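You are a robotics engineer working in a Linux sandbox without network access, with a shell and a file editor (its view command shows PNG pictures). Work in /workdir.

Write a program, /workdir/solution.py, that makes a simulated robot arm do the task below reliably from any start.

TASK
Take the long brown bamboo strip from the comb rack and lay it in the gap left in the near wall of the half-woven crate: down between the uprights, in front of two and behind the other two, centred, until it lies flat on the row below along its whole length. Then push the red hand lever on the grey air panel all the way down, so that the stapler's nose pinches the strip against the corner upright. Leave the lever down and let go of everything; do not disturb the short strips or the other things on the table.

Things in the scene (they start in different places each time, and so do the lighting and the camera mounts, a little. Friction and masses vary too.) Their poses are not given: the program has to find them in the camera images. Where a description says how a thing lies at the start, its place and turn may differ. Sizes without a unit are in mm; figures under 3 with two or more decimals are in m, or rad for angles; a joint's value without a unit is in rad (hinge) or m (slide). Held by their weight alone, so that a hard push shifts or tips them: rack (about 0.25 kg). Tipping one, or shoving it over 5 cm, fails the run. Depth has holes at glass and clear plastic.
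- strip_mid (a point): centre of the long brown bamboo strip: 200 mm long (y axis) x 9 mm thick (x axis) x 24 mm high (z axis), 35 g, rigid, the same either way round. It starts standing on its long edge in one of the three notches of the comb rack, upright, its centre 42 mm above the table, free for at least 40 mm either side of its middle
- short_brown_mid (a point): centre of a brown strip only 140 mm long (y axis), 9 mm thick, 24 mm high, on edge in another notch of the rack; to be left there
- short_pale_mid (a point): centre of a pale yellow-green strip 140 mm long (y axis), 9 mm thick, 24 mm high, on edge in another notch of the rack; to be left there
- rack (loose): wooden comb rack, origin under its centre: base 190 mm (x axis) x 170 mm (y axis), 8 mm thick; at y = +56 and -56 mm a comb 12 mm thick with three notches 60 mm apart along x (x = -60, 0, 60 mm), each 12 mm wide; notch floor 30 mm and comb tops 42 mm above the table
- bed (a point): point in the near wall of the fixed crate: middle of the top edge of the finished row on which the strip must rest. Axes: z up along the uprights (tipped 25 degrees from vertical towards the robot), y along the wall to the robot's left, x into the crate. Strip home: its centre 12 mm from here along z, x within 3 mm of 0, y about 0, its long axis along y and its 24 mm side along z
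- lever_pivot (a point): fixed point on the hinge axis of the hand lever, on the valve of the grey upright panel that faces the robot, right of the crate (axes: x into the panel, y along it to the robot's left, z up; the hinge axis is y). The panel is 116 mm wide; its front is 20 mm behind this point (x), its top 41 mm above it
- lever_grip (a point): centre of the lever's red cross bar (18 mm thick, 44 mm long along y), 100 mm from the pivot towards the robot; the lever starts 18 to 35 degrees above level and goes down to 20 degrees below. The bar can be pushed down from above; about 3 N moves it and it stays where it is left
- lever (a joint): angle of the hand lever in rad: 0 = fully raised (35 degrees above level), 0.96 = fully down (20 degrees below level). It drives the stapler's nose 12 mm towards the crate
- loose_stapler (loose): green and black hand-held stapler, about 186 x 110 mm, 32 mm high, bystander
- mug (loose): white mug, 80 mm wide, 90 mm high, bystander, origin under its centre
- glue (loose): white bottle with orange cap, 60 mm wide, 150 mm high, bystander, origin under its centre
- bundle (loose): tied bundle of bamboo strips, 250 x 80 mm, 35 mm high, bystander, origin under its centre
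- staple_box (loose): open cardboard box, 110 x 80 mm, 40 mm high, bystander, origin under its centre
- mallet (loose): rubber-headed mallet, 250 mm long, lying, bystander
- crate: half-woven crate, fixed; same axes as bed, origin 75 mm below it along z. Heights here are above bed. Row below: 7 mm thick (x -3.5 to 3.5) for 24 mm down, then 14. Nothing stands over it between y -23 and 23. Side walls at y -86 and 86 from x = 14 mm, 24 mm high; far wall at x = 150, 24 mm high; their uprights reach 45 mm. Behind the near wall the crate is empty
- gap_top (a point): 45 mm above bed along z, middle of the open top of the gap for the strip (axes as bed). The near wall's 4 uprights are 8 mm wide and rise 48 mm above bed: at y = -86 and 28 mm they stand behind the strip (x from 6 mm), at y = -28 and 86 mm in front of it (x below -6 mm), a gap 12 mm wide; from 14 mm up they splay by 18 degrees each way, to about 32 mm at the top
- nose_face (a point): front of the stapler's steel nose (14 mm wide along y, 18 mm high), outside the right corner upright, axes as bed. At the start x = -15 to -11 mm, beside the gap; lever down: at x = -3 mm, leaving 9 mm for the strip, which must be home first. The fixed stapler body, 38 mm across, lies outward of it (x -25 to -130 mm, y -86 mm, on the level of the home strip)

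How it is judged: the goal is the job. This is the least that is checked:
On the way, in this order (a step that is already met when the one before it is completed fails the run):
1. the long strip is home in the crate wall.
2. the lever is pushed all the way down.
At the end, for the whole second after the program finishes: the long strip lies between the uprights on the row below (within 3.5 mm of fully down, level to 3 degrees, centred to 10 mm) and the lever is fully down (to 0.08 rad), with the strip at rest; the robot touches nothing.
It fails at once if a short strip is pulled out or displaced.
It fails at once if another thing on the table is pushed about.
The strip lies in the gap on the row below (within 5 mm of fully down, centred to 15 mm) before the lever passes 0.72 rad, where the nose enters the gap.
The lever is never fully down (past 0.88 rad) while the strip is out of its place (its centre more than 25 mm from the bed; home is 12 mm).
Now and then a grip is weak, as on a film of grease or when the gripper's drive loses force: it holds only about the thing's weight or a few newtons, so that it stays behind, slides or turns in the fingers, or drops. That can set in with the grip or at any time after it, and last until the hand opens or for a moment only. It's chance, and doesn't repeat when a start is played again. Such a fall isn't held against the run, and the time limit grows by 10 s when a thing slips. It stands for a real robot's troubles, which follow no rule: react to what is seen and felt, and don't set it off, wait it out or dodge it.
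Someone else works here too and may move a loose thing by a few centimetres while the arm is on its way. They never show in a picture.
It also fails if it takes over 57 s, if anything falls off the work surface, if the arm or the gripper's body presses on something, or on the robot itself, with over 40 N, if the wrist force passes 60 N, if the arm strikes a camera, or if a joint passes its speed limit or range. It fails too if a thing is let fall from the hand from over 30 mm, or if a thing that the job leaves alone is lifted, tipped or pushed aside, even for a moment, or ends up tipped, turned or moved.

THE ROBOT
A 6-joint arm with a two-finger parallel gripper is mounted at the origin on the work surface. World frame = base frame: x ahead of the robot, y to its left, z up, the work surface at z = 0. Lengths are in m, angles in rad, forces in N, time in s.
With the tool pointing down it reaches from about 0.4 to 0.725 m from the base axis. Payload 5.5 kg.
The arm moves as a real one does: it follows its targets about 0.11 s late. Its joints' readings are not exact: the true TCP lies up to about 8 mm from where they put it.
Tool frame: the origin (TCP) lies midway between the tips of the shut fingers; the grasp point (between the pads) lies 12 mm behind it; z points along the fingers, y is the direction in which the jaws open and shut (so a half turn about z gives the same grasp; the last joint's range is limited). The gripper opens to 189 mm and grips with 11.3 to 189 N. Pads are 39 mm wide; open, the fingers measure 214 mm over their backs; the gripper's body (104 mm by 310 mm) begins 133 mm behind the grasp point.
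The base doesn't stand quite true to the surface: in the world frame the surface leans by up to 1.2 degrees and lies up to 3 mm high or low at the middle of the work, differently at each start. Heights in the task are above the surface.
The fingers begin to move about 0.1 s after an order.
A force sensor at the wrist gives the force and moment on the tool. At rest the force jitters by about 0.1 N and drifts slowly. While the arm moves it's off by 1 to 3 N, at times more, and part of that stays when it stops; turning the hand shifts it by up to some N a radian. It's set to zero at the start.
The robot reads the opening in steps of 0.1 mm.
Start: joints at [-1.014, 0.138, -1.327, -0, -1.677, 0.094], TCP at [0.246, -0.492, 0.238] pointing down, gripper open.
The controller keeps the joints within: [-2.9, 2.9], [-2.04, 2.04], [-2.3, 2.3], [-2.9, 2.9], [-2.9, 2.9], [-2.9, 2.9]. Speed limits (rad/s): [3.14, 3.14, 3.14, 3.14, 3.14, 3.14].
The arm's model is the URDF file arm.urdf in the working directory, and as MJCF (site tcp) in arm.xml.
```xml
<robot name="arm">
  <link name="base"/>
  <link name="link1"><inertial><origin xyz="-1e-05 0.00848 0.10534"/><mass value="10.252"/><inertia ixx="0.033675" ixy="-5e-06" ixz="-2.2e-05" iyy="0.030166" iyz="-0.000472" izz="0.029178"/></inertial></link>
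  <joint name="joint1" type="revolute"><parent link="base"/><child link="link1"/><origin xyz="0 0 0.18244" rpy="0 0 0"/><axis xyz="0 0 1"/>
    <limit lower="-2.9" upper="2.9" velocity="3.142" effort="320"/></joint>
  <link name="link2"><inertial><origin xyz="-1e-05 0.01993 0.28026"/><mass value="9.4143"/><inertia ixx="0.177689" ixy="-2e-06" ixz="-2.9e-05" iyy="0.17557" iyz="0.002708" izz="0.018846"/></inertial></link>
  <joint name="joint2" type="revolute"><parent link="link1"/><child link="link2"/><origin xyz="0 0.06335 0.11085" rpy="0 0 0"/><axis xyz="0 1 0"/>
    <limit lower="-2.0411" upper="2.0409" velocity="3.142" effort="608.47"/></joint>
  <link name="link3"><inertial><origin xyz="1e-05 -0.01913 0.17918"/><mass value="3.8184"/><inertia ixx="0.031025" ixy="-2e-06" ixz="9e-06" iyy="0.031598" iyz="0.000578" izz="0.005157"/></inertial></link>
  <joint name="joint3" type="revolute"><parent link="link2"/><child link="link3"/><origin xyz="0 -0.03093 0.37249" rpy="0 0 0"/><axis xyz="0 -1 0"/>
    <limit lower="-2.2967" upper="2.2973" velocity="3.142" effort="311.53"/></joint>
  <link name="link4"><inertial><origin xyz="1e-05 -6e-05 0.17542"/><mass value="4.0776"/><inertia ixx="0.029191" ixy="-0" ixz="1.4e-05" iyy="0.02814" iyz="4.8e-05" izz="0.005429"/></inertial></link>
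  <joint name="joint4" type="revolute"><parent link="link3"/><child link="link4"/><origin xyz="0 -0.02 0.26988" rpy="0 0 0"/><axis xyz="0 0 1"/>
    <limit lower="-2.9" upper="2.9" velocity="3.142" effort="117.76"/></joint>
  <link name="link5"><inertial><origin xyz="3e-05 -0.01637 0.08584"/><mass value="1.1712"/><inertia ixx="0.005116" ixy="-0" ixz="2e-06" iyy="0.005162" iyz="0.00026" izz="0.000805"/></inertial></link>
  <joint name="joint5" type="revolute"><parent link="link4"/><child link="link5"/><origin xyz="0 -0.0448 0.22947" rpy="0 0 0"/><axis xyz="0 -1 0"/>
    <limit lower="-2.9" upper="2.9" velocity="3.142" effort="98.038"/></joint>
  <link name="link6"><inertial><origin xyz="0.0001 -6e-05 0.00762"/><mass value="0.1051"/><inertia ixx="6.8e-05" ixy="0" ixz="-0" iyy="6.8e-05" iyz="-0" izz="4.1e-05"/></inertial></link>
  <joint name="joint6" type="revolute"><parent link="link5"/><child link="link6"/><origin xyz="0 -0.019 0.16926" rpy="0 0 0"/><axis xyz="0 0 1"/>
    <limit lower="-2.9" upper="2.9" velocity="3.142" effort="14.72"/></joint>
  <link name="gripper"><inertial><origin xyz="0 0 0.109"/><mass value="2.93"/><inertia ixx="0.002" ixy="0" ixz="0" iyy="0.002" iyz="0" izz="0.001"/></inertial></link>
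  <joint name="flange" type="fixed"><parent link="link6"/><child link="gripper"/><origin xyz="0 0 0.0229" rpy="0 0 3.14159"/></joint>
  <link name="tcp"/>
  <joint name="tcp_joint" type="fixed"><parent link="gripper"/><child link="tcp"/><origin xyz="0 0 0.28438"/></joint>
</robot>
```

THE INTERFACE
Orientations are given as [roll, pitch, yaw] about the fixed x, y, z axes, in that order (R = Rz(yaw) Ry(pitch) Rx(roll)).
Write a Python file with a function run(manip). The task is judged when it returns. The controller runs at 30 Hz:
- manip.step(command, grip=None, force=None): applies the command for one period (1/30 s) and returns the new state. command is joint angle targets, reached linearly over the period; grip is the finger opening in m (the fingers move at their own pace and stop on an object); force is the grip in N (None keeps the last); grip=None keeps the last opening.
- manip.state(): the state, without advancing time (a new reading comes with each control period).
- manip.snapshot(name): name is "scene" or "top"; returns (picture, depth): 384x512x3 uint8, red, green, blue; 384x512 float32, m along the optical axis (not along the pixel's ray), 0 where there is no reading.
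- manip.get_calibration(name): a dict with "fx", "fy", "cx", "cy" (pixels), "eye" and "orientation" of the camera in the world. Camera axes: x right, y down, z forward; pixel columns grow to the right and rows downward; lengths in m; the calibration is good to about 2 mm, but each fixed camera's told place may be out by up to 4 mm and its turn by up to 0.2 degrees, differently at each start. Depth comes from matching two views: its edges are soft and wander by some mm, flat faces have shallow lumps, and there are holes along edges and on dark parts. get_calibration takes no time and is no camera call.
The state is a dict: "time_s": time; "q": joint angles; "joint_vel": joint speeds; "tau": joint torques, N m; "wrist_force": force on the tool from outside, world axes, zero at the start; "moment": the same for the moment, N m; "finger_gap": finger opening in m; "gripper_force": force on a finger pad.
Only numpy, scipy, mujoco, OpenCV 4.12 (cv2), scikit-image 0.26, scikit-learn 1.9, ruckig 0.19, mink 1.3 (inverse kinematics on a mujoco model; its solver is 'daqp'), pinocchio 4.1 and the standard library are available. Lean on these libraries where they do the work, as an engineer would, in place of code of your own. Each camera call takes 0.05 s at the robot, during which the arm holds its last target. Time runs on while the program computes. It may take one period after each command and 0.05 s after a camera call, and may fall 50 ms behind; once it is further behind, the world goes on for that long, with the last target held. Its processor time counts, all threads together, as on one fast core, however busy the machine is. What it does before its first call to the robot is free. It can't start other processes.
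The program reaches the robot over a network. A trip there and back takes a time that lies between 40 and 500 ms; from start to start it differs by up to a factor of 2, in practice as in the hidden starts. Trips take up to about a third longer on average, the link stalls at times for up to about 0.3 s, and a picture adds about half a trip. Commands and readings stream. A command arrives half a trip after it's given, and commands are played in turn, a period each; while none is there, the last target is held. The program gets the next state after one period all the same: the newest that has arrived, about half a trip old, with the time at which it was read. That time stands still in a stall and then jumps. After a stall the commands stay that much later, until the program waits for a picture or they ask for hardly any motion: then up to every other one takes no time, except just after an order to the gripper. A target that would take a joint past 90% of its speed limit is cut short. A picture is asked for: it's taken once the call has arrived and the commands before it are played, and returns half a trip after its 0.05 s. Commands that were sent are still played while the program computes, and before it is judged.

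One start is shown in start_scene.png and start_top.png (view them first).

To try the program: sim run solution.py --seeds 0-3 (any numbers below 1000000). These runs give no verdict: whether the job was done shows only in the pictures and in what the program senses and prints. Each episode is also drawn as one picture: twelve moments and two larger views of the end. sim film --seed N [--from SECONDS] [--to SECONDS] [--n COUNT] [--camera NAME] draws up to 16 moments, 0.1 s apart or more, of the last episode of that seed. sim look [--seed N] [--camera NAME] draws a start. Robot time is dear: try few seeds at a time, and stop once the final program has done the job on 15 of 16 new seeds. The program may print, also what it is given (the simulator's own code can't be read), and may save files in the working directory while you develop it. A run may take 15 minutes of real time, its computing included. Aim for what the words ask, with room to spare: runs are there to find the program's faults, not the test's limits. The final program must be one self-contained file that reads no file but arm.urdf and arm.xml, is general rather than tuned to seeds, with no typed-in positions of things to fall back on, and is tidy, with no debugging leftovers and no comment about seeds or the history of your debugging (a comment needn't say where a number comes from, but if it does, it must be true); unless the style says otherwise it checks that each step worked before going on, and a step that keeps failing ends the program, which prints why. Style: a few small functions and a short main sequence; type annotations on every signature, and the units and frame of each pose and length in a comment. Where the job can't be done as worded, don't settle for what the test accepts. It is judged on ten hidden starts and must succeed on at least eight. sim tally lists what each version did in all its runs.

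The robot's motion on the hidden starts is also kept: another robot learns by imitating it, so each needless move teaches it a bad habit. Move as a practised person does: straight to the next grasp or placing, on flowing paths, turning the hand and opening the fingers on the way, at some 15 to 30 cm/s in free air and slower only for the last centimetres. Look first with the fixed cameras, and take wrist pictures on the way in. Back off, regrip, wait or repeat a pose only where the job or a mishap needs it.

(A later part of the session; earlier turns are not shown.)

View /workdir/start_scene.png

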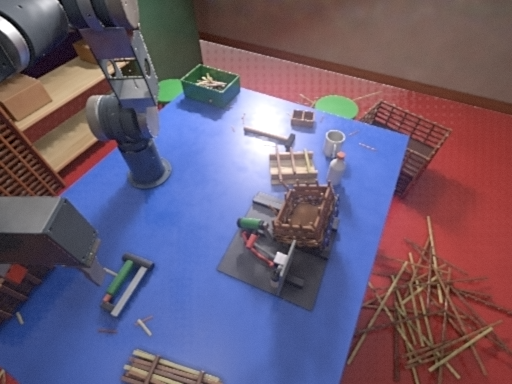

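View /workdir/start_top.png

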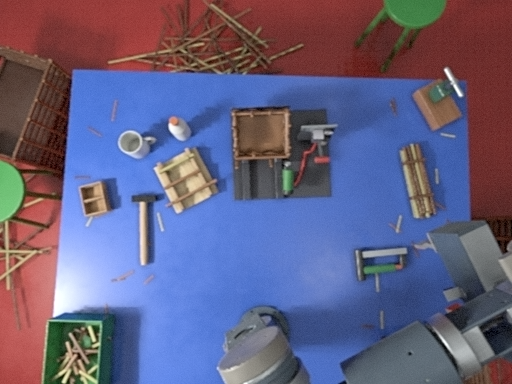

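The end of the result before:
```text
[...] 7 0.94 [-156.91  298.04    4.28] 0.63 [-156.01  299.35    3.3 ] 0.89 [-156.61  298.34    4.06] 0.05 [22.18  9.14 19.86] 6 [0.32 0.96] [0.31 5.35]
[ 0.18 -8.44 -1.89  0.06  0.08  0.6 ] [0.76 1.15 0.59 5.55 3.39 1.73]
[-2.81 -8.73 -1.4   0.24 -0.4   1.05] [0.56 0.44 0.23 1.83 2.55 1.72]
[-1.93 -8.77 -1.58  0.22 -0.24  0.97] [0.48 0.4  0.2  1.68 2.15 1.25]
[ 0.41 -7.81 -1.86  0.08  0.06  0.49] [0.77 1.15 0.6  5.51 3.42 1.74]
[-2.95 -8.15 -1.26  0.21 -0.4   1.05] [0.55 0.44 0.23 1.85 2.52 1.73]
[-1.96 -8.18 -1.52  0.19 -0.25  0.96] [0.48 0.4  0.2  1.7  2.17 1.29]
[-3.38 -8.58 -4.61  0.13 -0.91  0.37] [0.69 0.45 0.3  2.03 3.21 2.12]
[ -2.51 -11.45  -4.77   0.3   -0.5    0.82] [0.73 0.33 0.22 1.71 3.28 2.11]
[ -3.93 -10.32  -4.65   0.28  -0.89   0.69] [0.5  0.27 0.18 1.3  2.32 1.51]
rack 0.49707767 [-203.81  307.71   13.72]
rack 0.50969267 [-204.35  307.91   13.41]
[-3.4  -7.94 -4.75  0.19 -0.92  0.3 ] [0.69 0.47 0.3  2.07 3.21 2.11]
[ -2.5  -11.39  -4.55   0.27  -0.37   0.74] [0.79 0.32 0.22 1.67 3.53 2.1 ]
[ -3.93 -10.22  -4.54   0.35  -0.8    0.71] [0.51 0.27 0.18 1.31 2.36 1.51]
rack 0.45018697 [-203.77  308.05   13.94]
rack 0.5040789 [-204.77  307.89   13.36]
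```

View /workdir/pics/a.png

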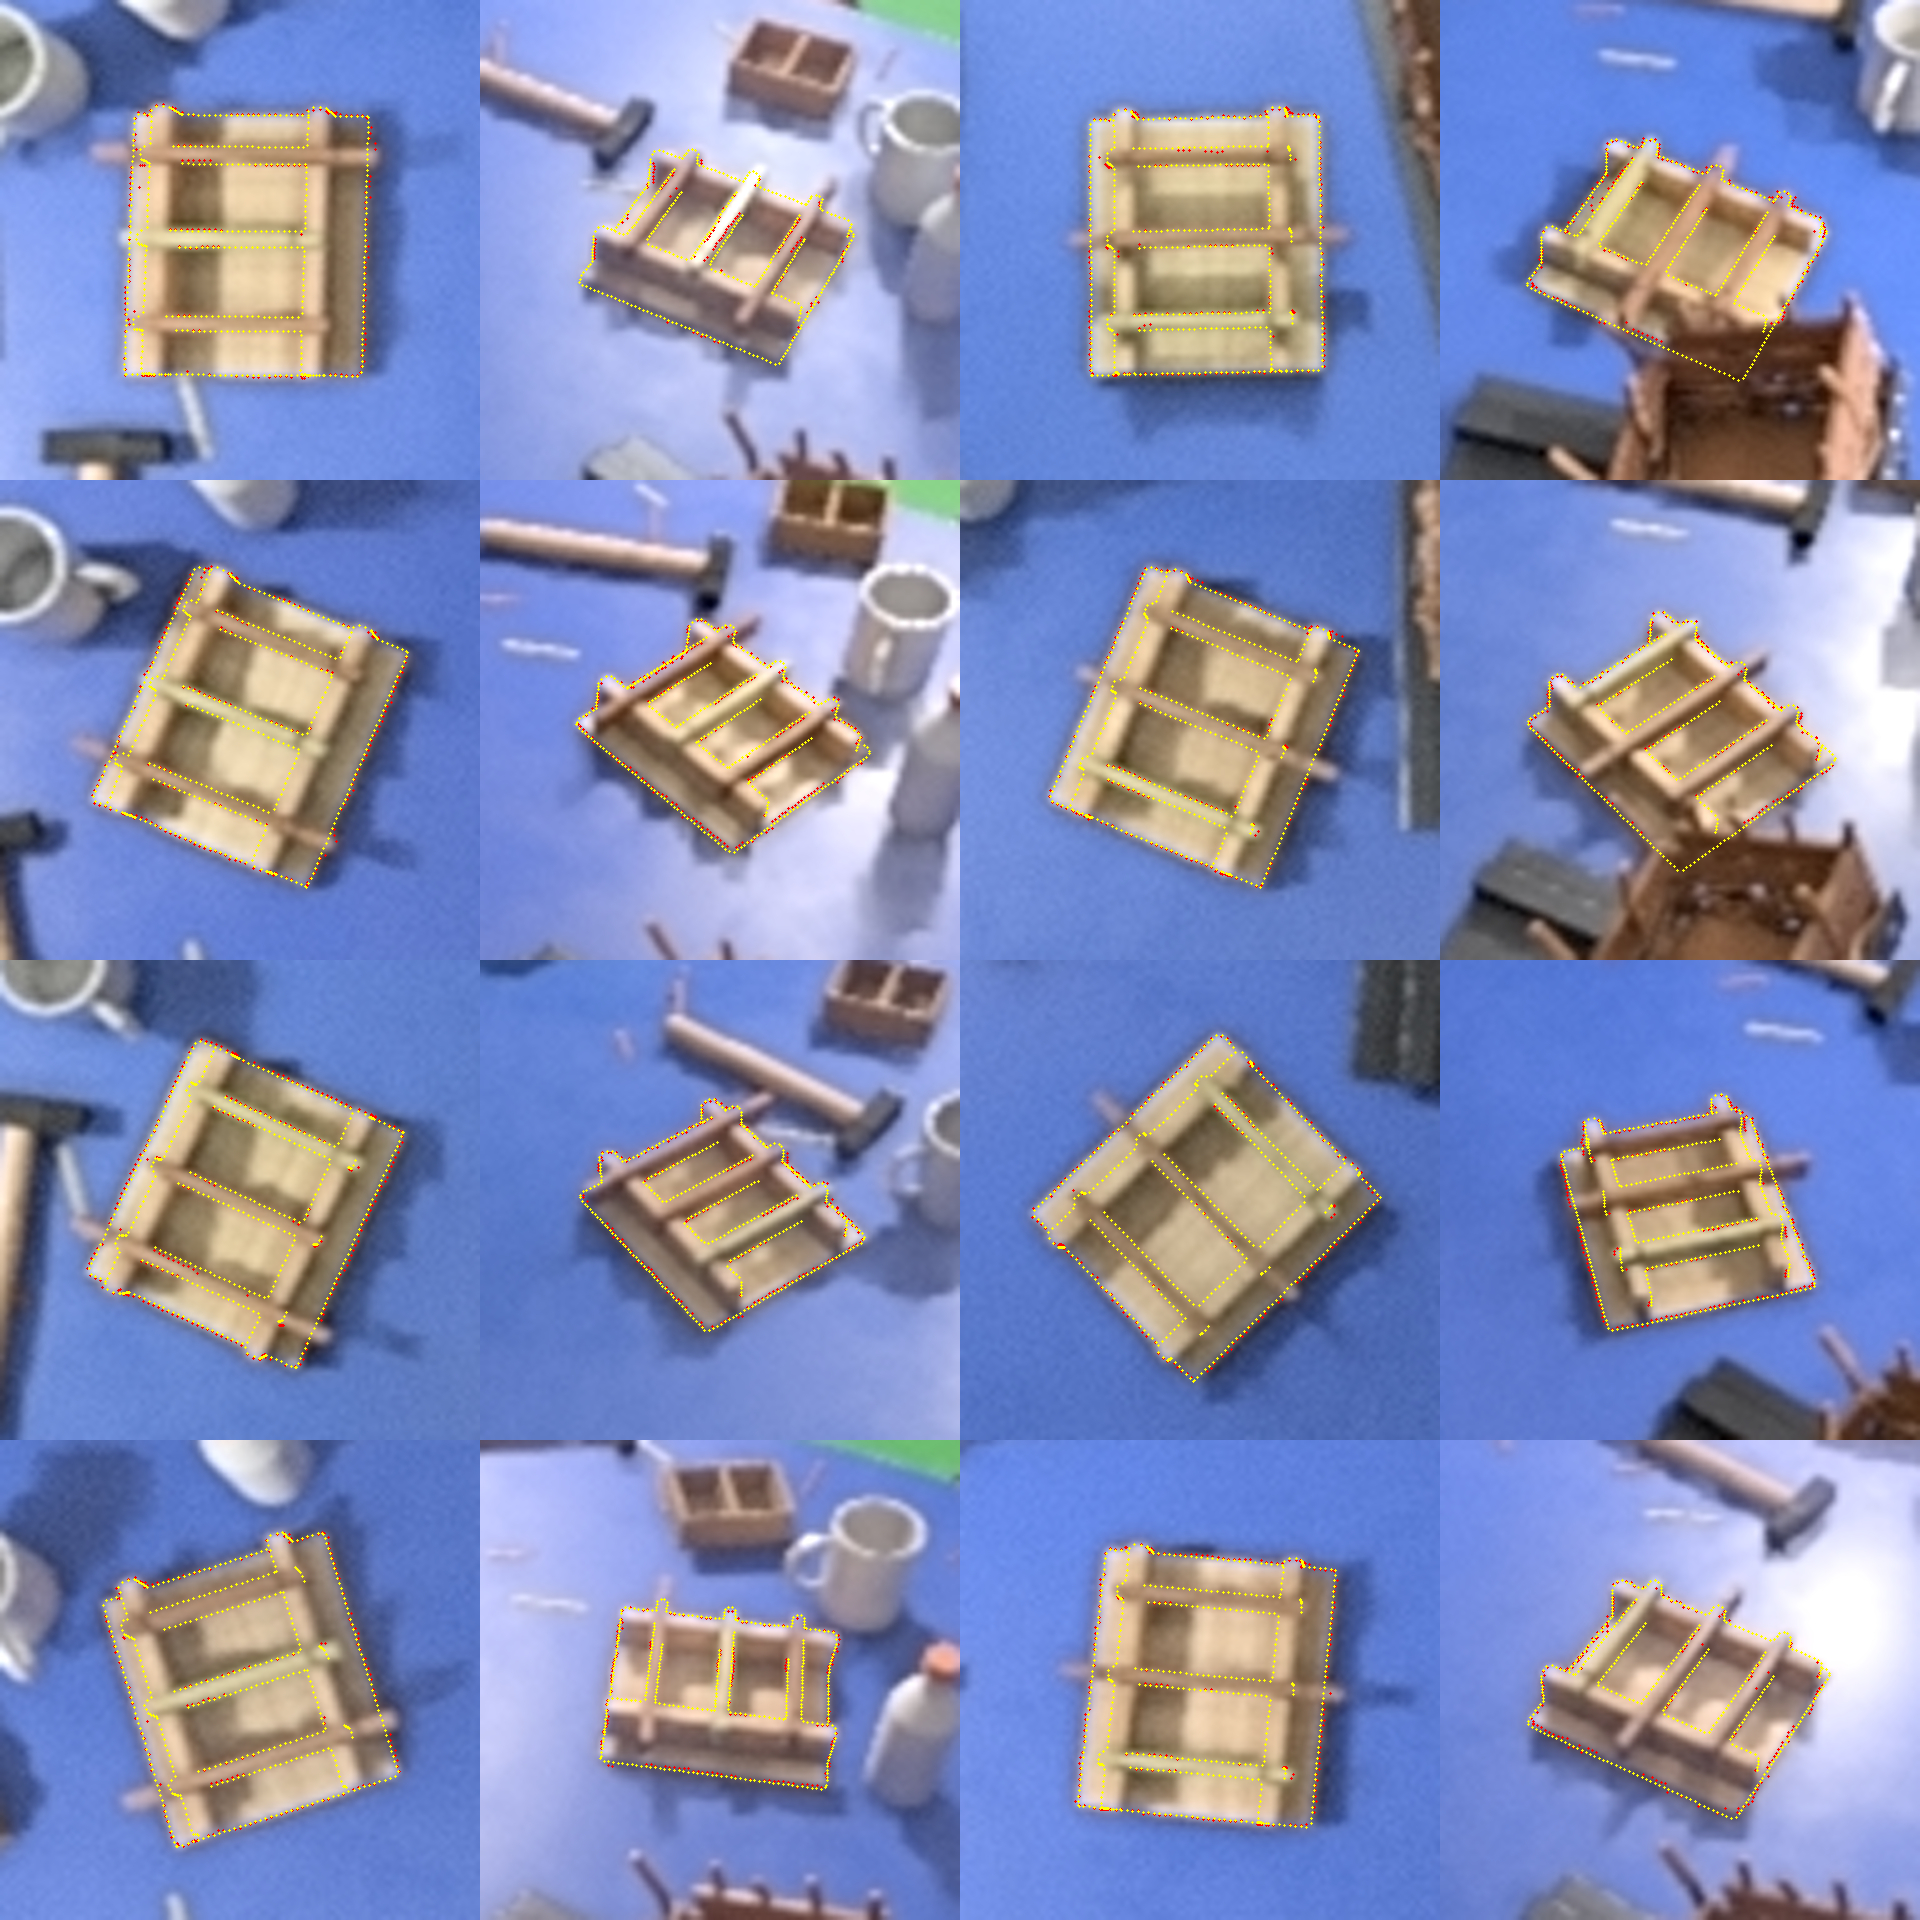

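```bash
cd /workdir; cat > solution.py <<'E'
"""Lay the long bamboo strip in the crate's near wall, then push the stapler's lever down.

Lengths are in m, angles in rad, forces in N and times in s; only box() takes mm.
A pose is a 4x4 matrix. Poses and points are in the bench frame unless stated otherwise:
origin on the table below the bed, z normal to the table, x into the crate, y to the left.
Each camera is placed in that frame by its view of the fixture, and the arm by a view of its hand.
"""
import itertools
from typing import Any, NamedTuple, Sequence

import cv2
import mink
import mujoco
import numpy as np
import ruckig
from numpy.linalg import inv, norm
from scipy.interpolate import BSpline
from scipy.spatial.transform import Rotation

Array = np.ndarray
Box = tuple[Array, Array]  # pose in its model's frame, and half sizes
Span = tuple[float, float]


class Failure(Exception):
    """A step cannot be done; the message says why."""


# ---------------------------------------------------------------- geometry

def pose(x: float = 0, y: float = 0, z: float = 0, roll: float = 0, pitch: float = 0, yaw: float = 0) -> Array:
    matrix = np.eye(4)
    matrix[:3, :3] = Rotation.from_euler("xyz", [roll, pitch, yaw]).as_matrix()
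    matrix[:3, 3] = x, y, z
    return matrix


def from_vector(vector: Array) -> Array:
    """The pose with position vector[:3] and rotation vector vector[3:]."""
    matrix = np.eye(4)
    matrix[:3, :3] = Rotation.from_rotvec(vector[3:]).as_matrix()
    matrix[:3, 3] = vector[:3]
    return matrix


def apply(frame: Array, points: Array) -> Array:
    """Take points from a frame into the frame that its pose is given in."""
    return points @ frame[:3, :3].T + frame[:3, 3]


def unit(vectors: Array) -> Array:
    return vectors / norm(vectors, axis=-1, keepdims=True)


def dot(a: Array, b: Array) -> Array:
    return (a * b).sum(-1)


def box(x: Span, y: Span, z: Span, frame: Array = np.eye(4)) -> Box:
    """A box from its extents in mm along the axes of a frame."""
    low, high = np.sort([x, y, z]).T / 1000
    return frame @ pose(*(low + high) / 2), (high - low) / 2


def ticks(half: float, step: float) -> Array:
    """Evenly spread places within +-half, about a step apart."""
    count = max(1, round(2 * half / step))
    return (np.arange(count) - (count - 1) / 2) * 2 * half / count


class Model:
    """A rigid thing made of boxes, with sample points on its faces and edges, all in its own frame."""

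    def __init__(self, boxes: list[Box], step: float, screens: Sequence[Box] = ()) -> None:
        self.boxes = [*boxes, *screens]  # screens hide samples but have none
        faces, edges = [], []
        for (frame, half), axes in itertools.product(boxes, ([0, 1, 2], [1, 2, 0], [2, 0, 1])):
            (a, b, c), (ha, hb, hc), mid = frame[:3, axes].T, half[axes], frame[:3, 3]
            for s, u, v in itertools.product((-1, 1), ticks(hb - 0.004, step), ticks(hc - 0.004, step)):
                faces.append((mid + s * ha * a + u * b + v * c, s * a))
            for s, t, u in itertools.product((-1, 1), (-1, 1), ticks(ha - 0.001, step / 2)):
                edges.append((mid + u * a + s * hb * b + t * hc * c, s * b, t * c))
        self.faces = np.stack(faces, 1)  # points, normals
        self.edges = np.stack(edges, 1)  # points, normals of the two faces that meet there

    def cast(self, origin: Array, rays: Array) -> Array:
        """How many ray lengths from the origin each ray meets the model (inf if it misses)."""
        first = np.full(len(rays), np.inf)
        for frame, half in self.boxes:
            along = rays @ frame[:3, :3] + 1e-12
            mid, span = -apply(inv(frame), origin) / along, half / abs(along)
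            enter, leave = (mid - span).max(1), (mid + span).min(1)
            first = np.where(enter < leave, np.minimum(first, enter), first)
        return first

    def surface(self, eye: Array) -> tuple[Array, Array]:
        """Face points seen from an eye, and their normals."""
        points, normals = self.faces[:, dot(self.faces[1], unit(eye - self.faces[0])) > 0.3]
        seen = self.cast(eye, points - eye) > 0.9999
        return points[seen], normals[seen]

    def outline(self, eye: Array) -> tuple[Array, Array]:
        """Outline points seen from an eye, and their outward directions across the line of sight."""
        points, a, b = self.edges
        points, a, b = self.edges[:, dot(a, eye - points) * dot(b, eye - points) < 0]
        out = unit(np.cross(np.cross(a, b), points - eye))
        out *= np.sign(dot(out, a + b))[:, None]
        seen = np.all([self.cast(eye, points + margin * out - eye) > 1.015 for margin in (0.0005, 0.005)], 0)
        return points[seen], out[seen]


# ---------------------------------------------------------------- shapes of the things

BED = pose(z=0.1075, pitch=np.radians(-25))
PIVOT = pose(0.062, -0.190, 0.130)
LEVER_LENGTH, BAR_RADIUS = 0.100, 0.009
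LEVER_UP, LEVER_DOWN = np.radians([35, -20])  # above level
UPRIGHTS = [box((0, 5 * side), (-4, 4), (0, 36), BED @ pose(0.006 * side, y, 0.014, pitch=side * np.radians(18)))
            for y, side in ((-0.086, 1), (-0.028, -1), (0.028, 1), (0.086, -1))]
WALLS = [box((-3.5, 3.5), (-90, 90), (-75, 0), BED), box((146, 154), (-90, 90), (-75, 24), BED),
         box((14, 150), (-90, -82), (-75, 24), BED), box((14, 150), (82, 90), (-75, 24), BED)]
FLOOR = box((5, 145), (-80, 80), (-75, -68.5), BED)
PLATE = box((-133.7, 198), (-251.7, 106.8), (0, 4))
PANEL = box((81.7, 87.7), (-248, -132), (4, 171))
FIXTURE = Model([PLATE, PANEL, FLOOR, *UPRIGHTS], 0.010, screens=WALLS)

NOTCHES = (-0.06, 0.0, 0.06)  # x in the rack's frame
NOTCH_HEIGHT = 0.042  # of a strip's centre
RACK = Model([box((-95, 95), (-85, 85), (0, 8)), box((-95, 95), (-62, -50), (8, 42)), box((-95, 95), (50, 62), (8, 42)),
              *(box((-4.5, 4.5), (-65, 65), (30, 54), pose(x)) for x in NOTCHES)], 0.008)
STRIP = Model([box((-4.5, 4.5), (-100, 100), (-12, 12))], 0.005)
HOME = BED @ pose(z=0.012)

DOWN = pose(roll=np.pi, yaw=-np.pi / 2)  # tool pointing along -z, jaws along x
GRASP = pose(z=-0.008) @ DOWN  # TCP in the strip's frame


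def hand_model(gap: float) -> Model:
    """The gripper's body and its two bent fingers at an opening, in the tool frame."""
    boxes = [box((-35.3, 35.3), (-155, 155), (-284.4, -162))]
    for turn in (0, np.pi):
        pad = pose(yaw=turn) @ pose(y=gap / 2)
        boxes += [box((-19.5, 19.5), (0, 12.5), (-48, 0), pad),
                  box((-19.5, 19.5), (0, 12.5), (-37, 0), pad @ pose(z=-0.048, roll=0.27)),
                  box((-19.5, 19.5), (0, 13.5), (-52, 0), pad @ pose(0, 0.010, -0.085, roll=-0.12))]
    return Model(boxes, 0.008, screens=[box((-30, 30), (-100, 100), (-162, -140))])


# ---------------------------------------------------------------- seeing

class View(NamedTuple):
    colour: Array  # RGB with the brightness toned down, so that glints and shadows make weak edges
    depth: Array  # along the optical axis, nan without a reading
    lens: Array  # fx, fy, cx, cy in pixels
    pose: Array  # of the camera

    def read(self, image: Array, points: Array) -> Array:
        """The values of one of this view's images where the points appear."""
        local = apply(inv(self.pose), points)
        pixels = (local[..., :2] / local[..., 2:] * self.lens[:2] + self.lens[2:]).astype(np.float32)
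        shape = pixels.shape[:-1] + image.shape[2:]
        if not pixels.size:
            return np.zeros(shape)
        blend = cv2.INTER_CUBIC if image.ndim == 3 else cv2.INTER_LINEAR
        return cv2.remap(image, pixels.reshape(len(pixels), -1, 2), None, blend).reshape(shape)

    def rays(self, points: Array) -> Array:
        return unit(points - self.pose[:3, 3])

    def beyond(self, points: Array) -> Array:
        """How far behind each point, along the line of sight, the measured surface lies."""
        local = apply(inv(self.pose), points)
        return (self.read(self.depth, points) / local[..., 2] - 1) * norm(local, axis=-1)

    def cloud(self) -> Array:
        """The measured point of each pixel."""
        (row, column), (fx, fy, cx, cy) = np.indices(self.depth.shape), self.lens
        return apply(self.pose, np.dstack([(column - cx) / fx * self.depth, (row - cy) / fy * self.depth, self.depth]))


def look(manip: Any, name: str, camera: Array | None = None) -> View:
    """Take a picture. Without the camera's pose in the bench frame, the view is in the robot's frame."""
    rgb, depth = manip.snapshot(name)
    told = manip.get_calibration(name)
    return View(cv2.transform(rgb.astype(np.float32), np.eye(3) - 0.8 / 3),
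                np.where(depth > 0, depth, np.nan).astype(np.float32),
                np.array([told[key] for key in ("fx", "fy", "cx", "cy")]),
                pose(*told["eye"], *told["orientation"]) if camera is None else camera)


def edge_offsets(view: View, points: Array, out: Array, reach: float) -> tuple[Array, Array]:
    """Distance along `out` from each outline point to a colour edge nearby, and that edge's weight (0 to 1)."""
    steps = np.arange(-2 * reach - 0.003, 2 * reach + 0.0031, 0.001)
    colours = view.read(view.colour, points[:, None] + steps[:, None] * out[:, None])
    contrast, steps = norm(colours[:, 4:] - colours[:, :-4], axis=-1), steps[3:-3]
    before, here, after = contrast[:, :-2], contrast[:, 1:-1], contrast[:, 2:]
    peaks = here * (here >= before) * (here > after)
    best = np.arange(len(points)), (peaks * np.exp(-0.5 * (steps / reach) ** 2)).argmax(1)
    offsets = steps[best[1]] + 0.0005 * (after - before)[best] / np.maximum((2 * here - before - after)[best], 1e-3)
    hidden = view.beyond(points) < -0.02
    return offsets, np.minimum(1, (peaks[best] / 25) ** 2) * ~hidden


def refine(model: Model, guess: Array, views: list[View], spread: Sequence[float]) -> Array:
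    """Fit a model's faces to depth and its outline to colour edges.

    spread: the guess's likely error along and about the model's axes; 0 fixes that freedom.
    """
    prior, change = np.diag(np.maximum(spread, 1e-6) ** -2.0), np.zeros(6)
    eyes = [apply(inv(guess), view.pose[:3, 3]) for view in views]
    samples = [(*model.surface(eye), *model.outline(eye)) for eye in eyes]
    for reach in (0.012, 0.012, 0.008, 0.008, 0.005, 0.005, 0.003, 0.003, 0.003):
        fit = guess @ from_vector(change)
        turn, lhs, rhs = fit[:3, :3].T, prior.copy(), -prior @ change
        for view, (face, normal, edge, out) in zip(views, samples):
            depths = view.beyond(apply(fit, face)) * dot(view.rays(apply(fit, face)), normal @ turn)
            offsets, strength = edge_offsets(view, apply(fit, edge), out @ turn, reach)
            for point, way, miss, trust in ((face, normal, depths, 1 / 0.004 ** 2),
                                            (edge, out, offsets, strength / 0.002 ** 2)):
                weight = np.nan_to_num(trust / (1 + (miss / reach) ** 2) ** 2)
                jacobian = np.c_[way, np.cross(point, way)]
                lhs += jacobian.T * weight @ jacobian
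                rhs += jacobian.T * weight @ np.nan_to_num(miss)
        change += np.linalg.solve(lhs, rhs)
    return guess @ from_vector(change)


def search(model: Model, points: Array, yaws: Array, cell: float, name: str) -> Array:
    """Rough pose of a model standing on the plane z = 0 of the points' frame, by matching height maps."""
    low, high = model.edges[0].min(0), model.edges[0].max(0)
    points = points[(points[..., 2] > -0.01) & (points[..., 2] < high[2] + 0.025)]
    corner = points[:, :2].min(0)
    cells = np.round((points[:, :2] - corner) / cell).astype(int)
    height = np.full(cells.max(0) + 1, -1, np.float32)
    np.maximum.at(height, tuple(cells.T), points[:, 2].astype(np.float32))
    known = (height > -1).astype(np.float32)
    height *= known

    mid, half = (high + low)[:2] / 2, (high - low)[:2] / 2 + 0.015
    radius = int(norm(half) / cell)
    size = (2 * radius + 1,) * 2
    grid = (np.indices(size).reshape(2, -1).T - radius) * cell
    tops = 1 - model.cast(np.c_[grid + mid, np.ones(len(grid))], np.tile([0, 0, -1], (len(grid), 1)))
    template = np.c_[np.maximum(tops, 0), (abs(grid) < half).all(1)].reshape(*size, 2).astype(np.float32)
    scores = []
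    for yaw in np.degrees(yaws):
        top, mask = cv2.split(cv2.warpAffine(template, cv2.getRotationMatrix2D((radius, radius), yaw, 1), size))
        terms = (height, 4 * top), (known, -2 * top ** 2), (height ** 2, -mask)
        scores.append(sum(cv2.matchTemplate(*term, cv2.TM_CCORR) for term in terms) / (top ** 2).sum())
    if np.max(scores) < 0.15:  # a perfect match scores 1
        raise Failure(f"the {name} is not in sight")
    turn, *place = np.unravel_index(np.argmax(scores), np.shape(scores))
    return pose(*corner + (np.array(place) + radius) * cell, yaw=yaws[turn]) @ pose(*-mid)


def find_table(view: View) -> Array:
    """A frame lying in the table's surface, in the frame of the view."""
    points = view.cloud()[::3, ::3].reshape(-1, 3)
    points = points[(abs(points[:, 2]) < 0.03) & (norm(points, axis=1) < 0.9) & (points[:, 0] > 0.15)]
    design, keep = np.c_[points[:, :2], np.ones(len(points))], slice(None)
    for tolerance in (0.012, 0.006, 0.004, 0.003, 0.003):
        plane = np.linalg.lstsq(design[keep], points[keep, 2], rcond=None)[0]
        keep = abs(design @ plane - points[:, 2]) < tolerance
    return pose(z=plane[2], roll=plane[1], pitch=-plane[0])


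ON_TABLE = (0.02, 0.02, 0, 0, 0, 0.1)  # spread of a thing that stands on the table


def find_bench(views: list[View]) -> list[Array]:
    """The bench frame's pose in the robot's frame according to each view, the one from above first."""
    tables = [find_table(view) for view in views]
    rough = search(FIXTURE, apply(inv(tables[0]), views[0].cloud()), np.radians(np.arange(-45, 46, 3)), 0.008, "crate")
    benches = []
    for view, table in zip(views, tables):
        near = refine(FIXTURE, table @ rough, [view], ON_TABLE)
        benches.append(refine(FIXTURE, near, [view], ON_TABLE))
    return benches


def find_rack(view: View, near: Array, distance: float, turn: float) -> Array:
    """The rack's pose, looked for within a distance and a turn of a pose on the table."""
    points = apply(inv(near), view.cloud())
    points = points[(abs(points[..., :2]) < distance + 0.16).all(-1)]
    rough = search(RACK, points, ticks(turn, np.radians(5)), 0.006, "rack")
    return refine(RACK, near @ rough, [view], ON_TABLE)


def emptiness(strips: Sequence[Array], views: list[View]) -> Array:
    """For each strip pose, how far on average the cameras see past the strip's top edge."""
    edge = np.linspace([0, -0.094, 0.012], [0, 0.094, 0.012], 48)
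    points = np.array([apply(strip, edge) for strip in strips])
    past = np.hstack([view.beyond(points) for view in views])
    seen = past > -0.03
    return (np.where(seen, np.clip(past, 0, 0.05), 0).sum(1) + 0.05) / (seen.sum(1) + 1)


def find_racked_strip(view: View, rack: Array) -> Array:
    """The long strip's pose in the rack's frame: it is the one that fills its notch's line for 200 mm."""
    options = [rack @ pose(x, y, NOTCH_HEIGHT) for x in NOTCHES for y in ticks(0.04, 0.002)]
    rough = options[emptiness(options, [view]).argmin()]
    return inv(rack) @ refine(STRIP, rough, [view], (0.001, 0.01, 0, 0, 0, 0.005))


def bar_centre(angle: float) -> Array:
    """Centre of the lever's red bar at an angle above level."""
    return apply(PIVOT, LEVER_LENGTH * np.array([-np.cos(angle), 0, np.sin(angle)]))


def find_lever(views: list[View]) -> float:
    """The lever's angle above level: where along its arc every camera sees red."""
    angles = np.linspace(LEVER_DOWN - 0.2, LEVER_UP + 0.2, 80)
    points = np.array([bar_centre(angle) for angle in angles])[:, None] + np.outer([-0.015, 0, 0.015], [0, 1, 0])
    red = np.min([view.read(view.colour, points) @ [1, -1, 0] for view in views], 0).mean(1)
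    if red.max() < 25:
        raise Failure("the lever's red bar is not in sight")
    return float(angles[red > 0.7 * red.max()].mean())


# ---------------------------------------------------------------- moving

PERIOD = 1 / 30
FAST, NEAR, CREEP = 0.30, 0.08, 0.012  # TCP speeds: in free air, between things, feeling for contact


class Arm:
    """Streams TCP poses to the robot."""

    def __init__(self, manip: Any, model: mujoco.MjModel) -> None:
        self.manip, self.state = manip, manip.state()
        self.target, self.actual = mink.Configuration(model, self.state["q"]), mink.Configuration(model)
        self.task = mink.FrameTask("tcp", "site", position_cost=1.0, orientation_cost=0.3)
        self.limits = [mink.ConfigurationLimit(model, min_distance_from_limits=0.03)]
        self.base = np.eye(4)  # pose of the robot's frame
        self.speed = 0.0  # at the end of the last move
        self.opening, self.squeeze = self.state["finger_gap"], 25.0

    def tcp(self) -> Array:
        """The TCP's pose by the latest joint readings."""
        self.actual.update(self.state["q"])
        return self.base @ self.actual.get_transform_frame_to_world("tcp", "site").as_matrix()

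    def aim(self) -> Array:
        """The TCP's pose by the latest command."""
        return self.base @ self.target.get_transform_frame_to_world("tcp", "site").as_matrix()

    def force(self) -> Array:
        return self.base[:3, :3] @ self.state["wrist_force"]

    def hold(self, periods: int) -> None:
        for _ in range(periods):
            self.state = self.manip.step(self.target.q, self.opening, self.squeeze)

    def send(self, goal: Array) -> None:
        """Command a TCP pose for one period."""
        self.task.set_target(mink.SE3.from_matrix(inv(self.base) @ goal))
        for _ in range(3):
            step = mink.solve_ik(self.target, [self.task], 1.0, "daqp", 1e-6, limits=self.limits)
            self.target.integrate_inplace(step, 1.0)
        if norm((self.aim() - goal)[:3, 3]) > 0.005:
            raise Failure("the hand cannot reach where it has to go")
        self.hold(1)

    def move(self, via: list[Array], speed: float, end_speed: float = 0.0, max_force: float = np.inf) -> bool:
        """Sweep to the last pose on a spline shaped by the others. False if a contact stopped the move."""
        start, rest = self.aim(), self.force()
        nodes = np.array([start, *via])
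        turns = Rotation.from_matrix(nodes[:, :3, :3] @ start[:3, :3].T).as_rotvec()
        degree = min(3, len(via))
        knots = np.pad(np.linspace(0, 1, len(nodes) - degree + 1), degree, "edge")
        spline, places = BSpline(knots, np.c_[nodes[:, :3, 3], turns], degree), np.linspace(0, 1, 400)
        steps = np.diff(spline(places), axis=0) * [1, 1, 1, 0.2, 0.2, 0.2]  # a radian counts as 0.2 m
        lengths = np.r_[0, norm(steps, axis=1).cumsum()]

        plan, timing = ruckig.InputParameter(1), ruckig.Trajectory(1)
        plan.current_position, plan.current_velocity = [0.0], [self.speed]
        plan.target_position, plan.target_velocity = [lengths[-1]], [end_speed]
        plan.max_velocity, plan.max_acceleration, plan.max_jerk = [speed], [0.7], [4.0]
        ruckig.Ruckig(1).calculate(plan, timing)
        start[:3, 3], self.speed = 0, 0.0
        for time in np.linspace(0, timing.duration, max(1, round(timing.duration / PERIOD)) + 1)[1:]:
            self.send(from_vector(spline(np.interp(timing.at_time(time)[0][0], lengths, places))) @ start)
            if norm(self.force() - rest) > max_force:
                return False
        self.speed = end_speed
        return True

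    def grip(self, opening: float) -> float:
        """Move the fingers, and return the gap at which they come to rest."""
        self.opening, before = opening, self.state["finger_gap"]
        for _ in range(45):
            last = self.state
            self.hold(1)
            gap = self.state["finger_gap"]
            still = self.state["time_s"] > last["time_s"] and abs(gap - last["finger_gap"]) < 0.0002
            if abs(gap - opening) < 0.002 or (still and abs(gap - before) > 0.003):
                break
        return gap

    def locate(self, view: View) -> None:
        """Correct the robot's pose by where a picture shows the resting hand."""
        told = self.tcp()
        seen = refine(hand_model(self.state["finger_gap"]), told, [view], (0.01, 0.01, 0.01, 0.008, 0.008, 0.008))
        self.base = seen @ inv(told) @ self.base
E
cat > probe_tail.py <<'E'

def vec(T): return np.r_[T[:3,3]*1e3,Rotation.from_matrix(T[:3,:3]).as_euler('xyz',degrees=True)].round(2)
def run(manip):
    arm=Arm(manip,mujoco.MjModel.from_xml_path('arm.xml'))
    views=[look(manip,n) for n in('top','scene')];benches=find_bench(views)
    top,scene=views=[v._replace(pose=inv(b)@v.pose) for v,b in zip(views,benches)]
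    arm.base=inv(benches[0]);rack=find_rack(top,np.eye(4),.6,np.pi/2);slot=find_racked_strip(top,rack);lever=find_lever(views)
    print('rack',vec(rack),vec(slot),'lever',np.degrees(lever))
    g=rack@slot@GRASP
    arm.opening=.04;arm.move([pose(z=.2)@g,pose(z=.05)@g],FAST);arm.hold(4)
    v=look(manip,'scene',scene.pose);t=arm.tcp();arm.locate(v);print('corr',vec(inv(t)@arm.tcp()));rack=find_rack(v,rack,.08,.4);print('rack',vec(rack))
    g=rack@slot@GRASP;print(arm.move([pose(z=.04)@g,pose(z=.025)@g,g],NEAR,max_force=8));print('gap',arm.grip(0),arm.state['gripper_force'])
    H=lambda x=0,y=0,z=0:HOME@pose(x,y,z)@GRASP
    arm.move([pose(z=.06)@g,pose(z=.18)@g,H(z=.12),H(z=.065)],FAST);arm.hold(2)
    vt=look(manip,'top',top.pose);v=look(manip,'scene',scene.pose);arm.state=manip.state();t=arm.tcp();arm.locate(v);print('corr',vec(inv(t)@arm.tcp()),arm.state['finger_gap'])
    s0=arm.tcp()@inv(GRASP)
    for w in([vt],[v],[vt,v]): print('inhand',vec(inv(s0)@refine(STRIP,s0,w,(.0005,.005,.005,.05,0,.003))),emptiness([s0],w))
    manip.log['base']=arm.base.copy();manip.log['probe']={}
    def probe(name,c,d,mx=.009):
        arm.hold(8);f0=arm.force();rows=[];d=np.array(d)
        for s in np.arange(0,mx,.00017):
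            arm.send(H(*(c+d*s)));f=-(arm.force()-f0)@HOME[:3,:3]@d;rows.append((s*1e3+np.dot(c,d)*1e3,(inv(HOME)@arm.tcp()@inv(GRASP))[:3,3]@d*1e3,f))
            if f>5:break
        for k in range(8):
            arm.hold(1);rows.append((rows[-1][0],(inv(HOME)@arm.tcp()@inv(GRASP))[:3,3]@d*1e3,-(arm.force()-f0)@HOME[:3,:3]@d))
        r=np.array(rows);k=np.argmax(r[:,2]>3) if r[:,2].max()>3 else -1;print(name,'3N at',r[k].round(2),'end',r[-1].round(2));arm.move([H(*c)],.03);manip.log['probe'][name]=r[k,1]
        return r[k,1]/1e3
    arm.move([H(z=.055),H(z=.049)],NEAR,CREEP)
    if not arm.move([H(z=.025)],CREEP,max_force=7): print('blocked',vec(inv(HOME)@arm.tcp()@inv(GRASP)));return
    y=(probe('y+',(0,0,.025),(0,1,0))-probe('y-',(0,0,.025),(0,-1,0)))/2
    x=(probe('x+',(0,y,.02),(1,0,0))-probe('x-',(0,y,.02),(-1,0,0)))/2
    arm.move([H(x,y,.005)],.03);z=-probe('z',(x,y,.005),(0,0,-1),.011);print('TRUE CENTRE',np.round([x*1e3,y*1e3,z*1e3],2))
    arm.move([H(x,y,z)],.03);arm.grip(.022);arm.move([H(x,y,.05)],FAST,.15);arm.opening=0
    L=lambda a,dz=0:pose(*bar_centre(a)+[-.003,0,BAR_RADIUS+dz])@DOWN
    arm.move([H(z=.11),L(lever,.05),L(lever,.02)],FAST);vt=look(manip,'top',top.pose)
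    print('home',vec(inv(HOME)@refine(STRIP,HOME,[vt],(.002,.01,.005,.05,0,.02))),emptiness([HOME],[vt]),emptiness([HOME],[top]))
    f0=arm.force();arm.move([L(a) for a in np.linspace(lever,LEVER_DOWN+.1,6)],.1,CREEP,15)
    for dz in np.arange(.0095,-.01,-.0003):
        arm.send(L(LEVER_DOWN,dz));f=arm.force()-f0
        if f[2]>8:break
    print('lever',dz,(arm.tcp()-L(LEVER_DOWN))[:3,3]*1e3,f);arm.hold(8);print((arm.tcp()-L(LEVER_DOWN))[:3,3]*1e3,arm.force()-f0)
    arm.move([L(LEVER_DOWN,.04)],FAST);look(manip,'scene');look(manip,'top')
E
cat > rec_tail.py <<'E'

import pickle as _pk, traceback as _tb
np.set_printoptions(precision=2,suppress=True,linewidth=170)
class _Rec:
    def __init__(s,m): s.m=m;s.log=dict(shots=[],steps=[])
    def state(s): return s.m.state()
    def get_calibration(s,n): return s.m.get_calibration(n)
    def snapshot(s,n):
        r=s.m.snapshot(n);s.log['shots'].append((n,r,s.m.state(),len(s.log['steps'])));return r
    def step(s,q,g=None,f=None):
        st=s.m.step(q,g,f);s.log['steps'].append((np.array(q),g,f,st));return st
_run=run
def run(manip):
    r=_Rec(manip)
    try:_run(r)
    except Exception: print(_tb.format_exc())
    r.log['cal']={n:manip.get_calibration(n) for n in('top','scene')}
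    name='data/%s_%d.pkl'%(globals().get('TAG','run'),r.log['cal']['top']['eye'][0]*1e7);_pk.dump(r.log,open(name,'wb'));print(name)
E
(cat solution.py probe_tail.py; echo "TAG='probe'"; cat rec_tail.py) > probe.py; sim run probe.py --seeds 0
```

```text
seed 0: ran (29.52 s, 0.37 s of it while the program computed)
  peaks (forces smoothed over 0.04 s; joint_speed as a share of its limit): {'wrist_N': 43.28, 'joint_speed': 0.3}
  printed:
    rack [-204.3   309.09    0.      0.     -0.     13.22] [60.11  2.49 42.   -0.    0.   -0.14] lever 26.733001015215716
    corr [ -3.62 -12.07  -2.51   0.07  -0.9    0.68]
    rack [-202.38  308.89   -0.      0.      0.     14.46]
    True
    gap 0.00891 25.000402629375458
    corr [ 0.46 -3.83 -6.73  0.52  0.09  0.22] 0.00891
    inhand [-0.12 -4.72 -5.05  2.59 -0.    0.05] [0.02]
    inhand [-0.2  -1.7  -1.18  0.18 -0.    0.06] [0.02]
    inhand [-0.03 -4.23 -1.11  0.16 -0.    0.17] [0.02]
    y+ 3N at [7.99 6.8  3.37] end [8.33 6.91 9.39]
    y- 3N at [3.91 2.56 3.29] end [4.25 2.67 9.52]
    x+ 3N at [4.25 2.46 3.  ] end [ 4.59  3.34 15.47]
    x- 3N at [ 1.36 -3.57  3.46] end [ 1.7  -1.39 12.64]
    z 3N at [-1.77 -2.48  8.37] end [-1.77 -2.41 34.88]
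    TRUE CENTRE [3.01 2.12 2.48]
    home [-3.75 -3.17 -6.42 -0.05  0.    0.13] [0.01] [0.05]
    lever -0.007899999999999996 [ 0.5   0.18 -4.04] [2.   1.49 9.26]
    [ 0.72  0.17 -4.63] [-1.51  2.11 23.09]
    data/probe_3769767.pkl
seed 0 drawn, picture: /workdir/pics/film_10_0.png
1 run
```

View /workdir/pics/film_10_0.png

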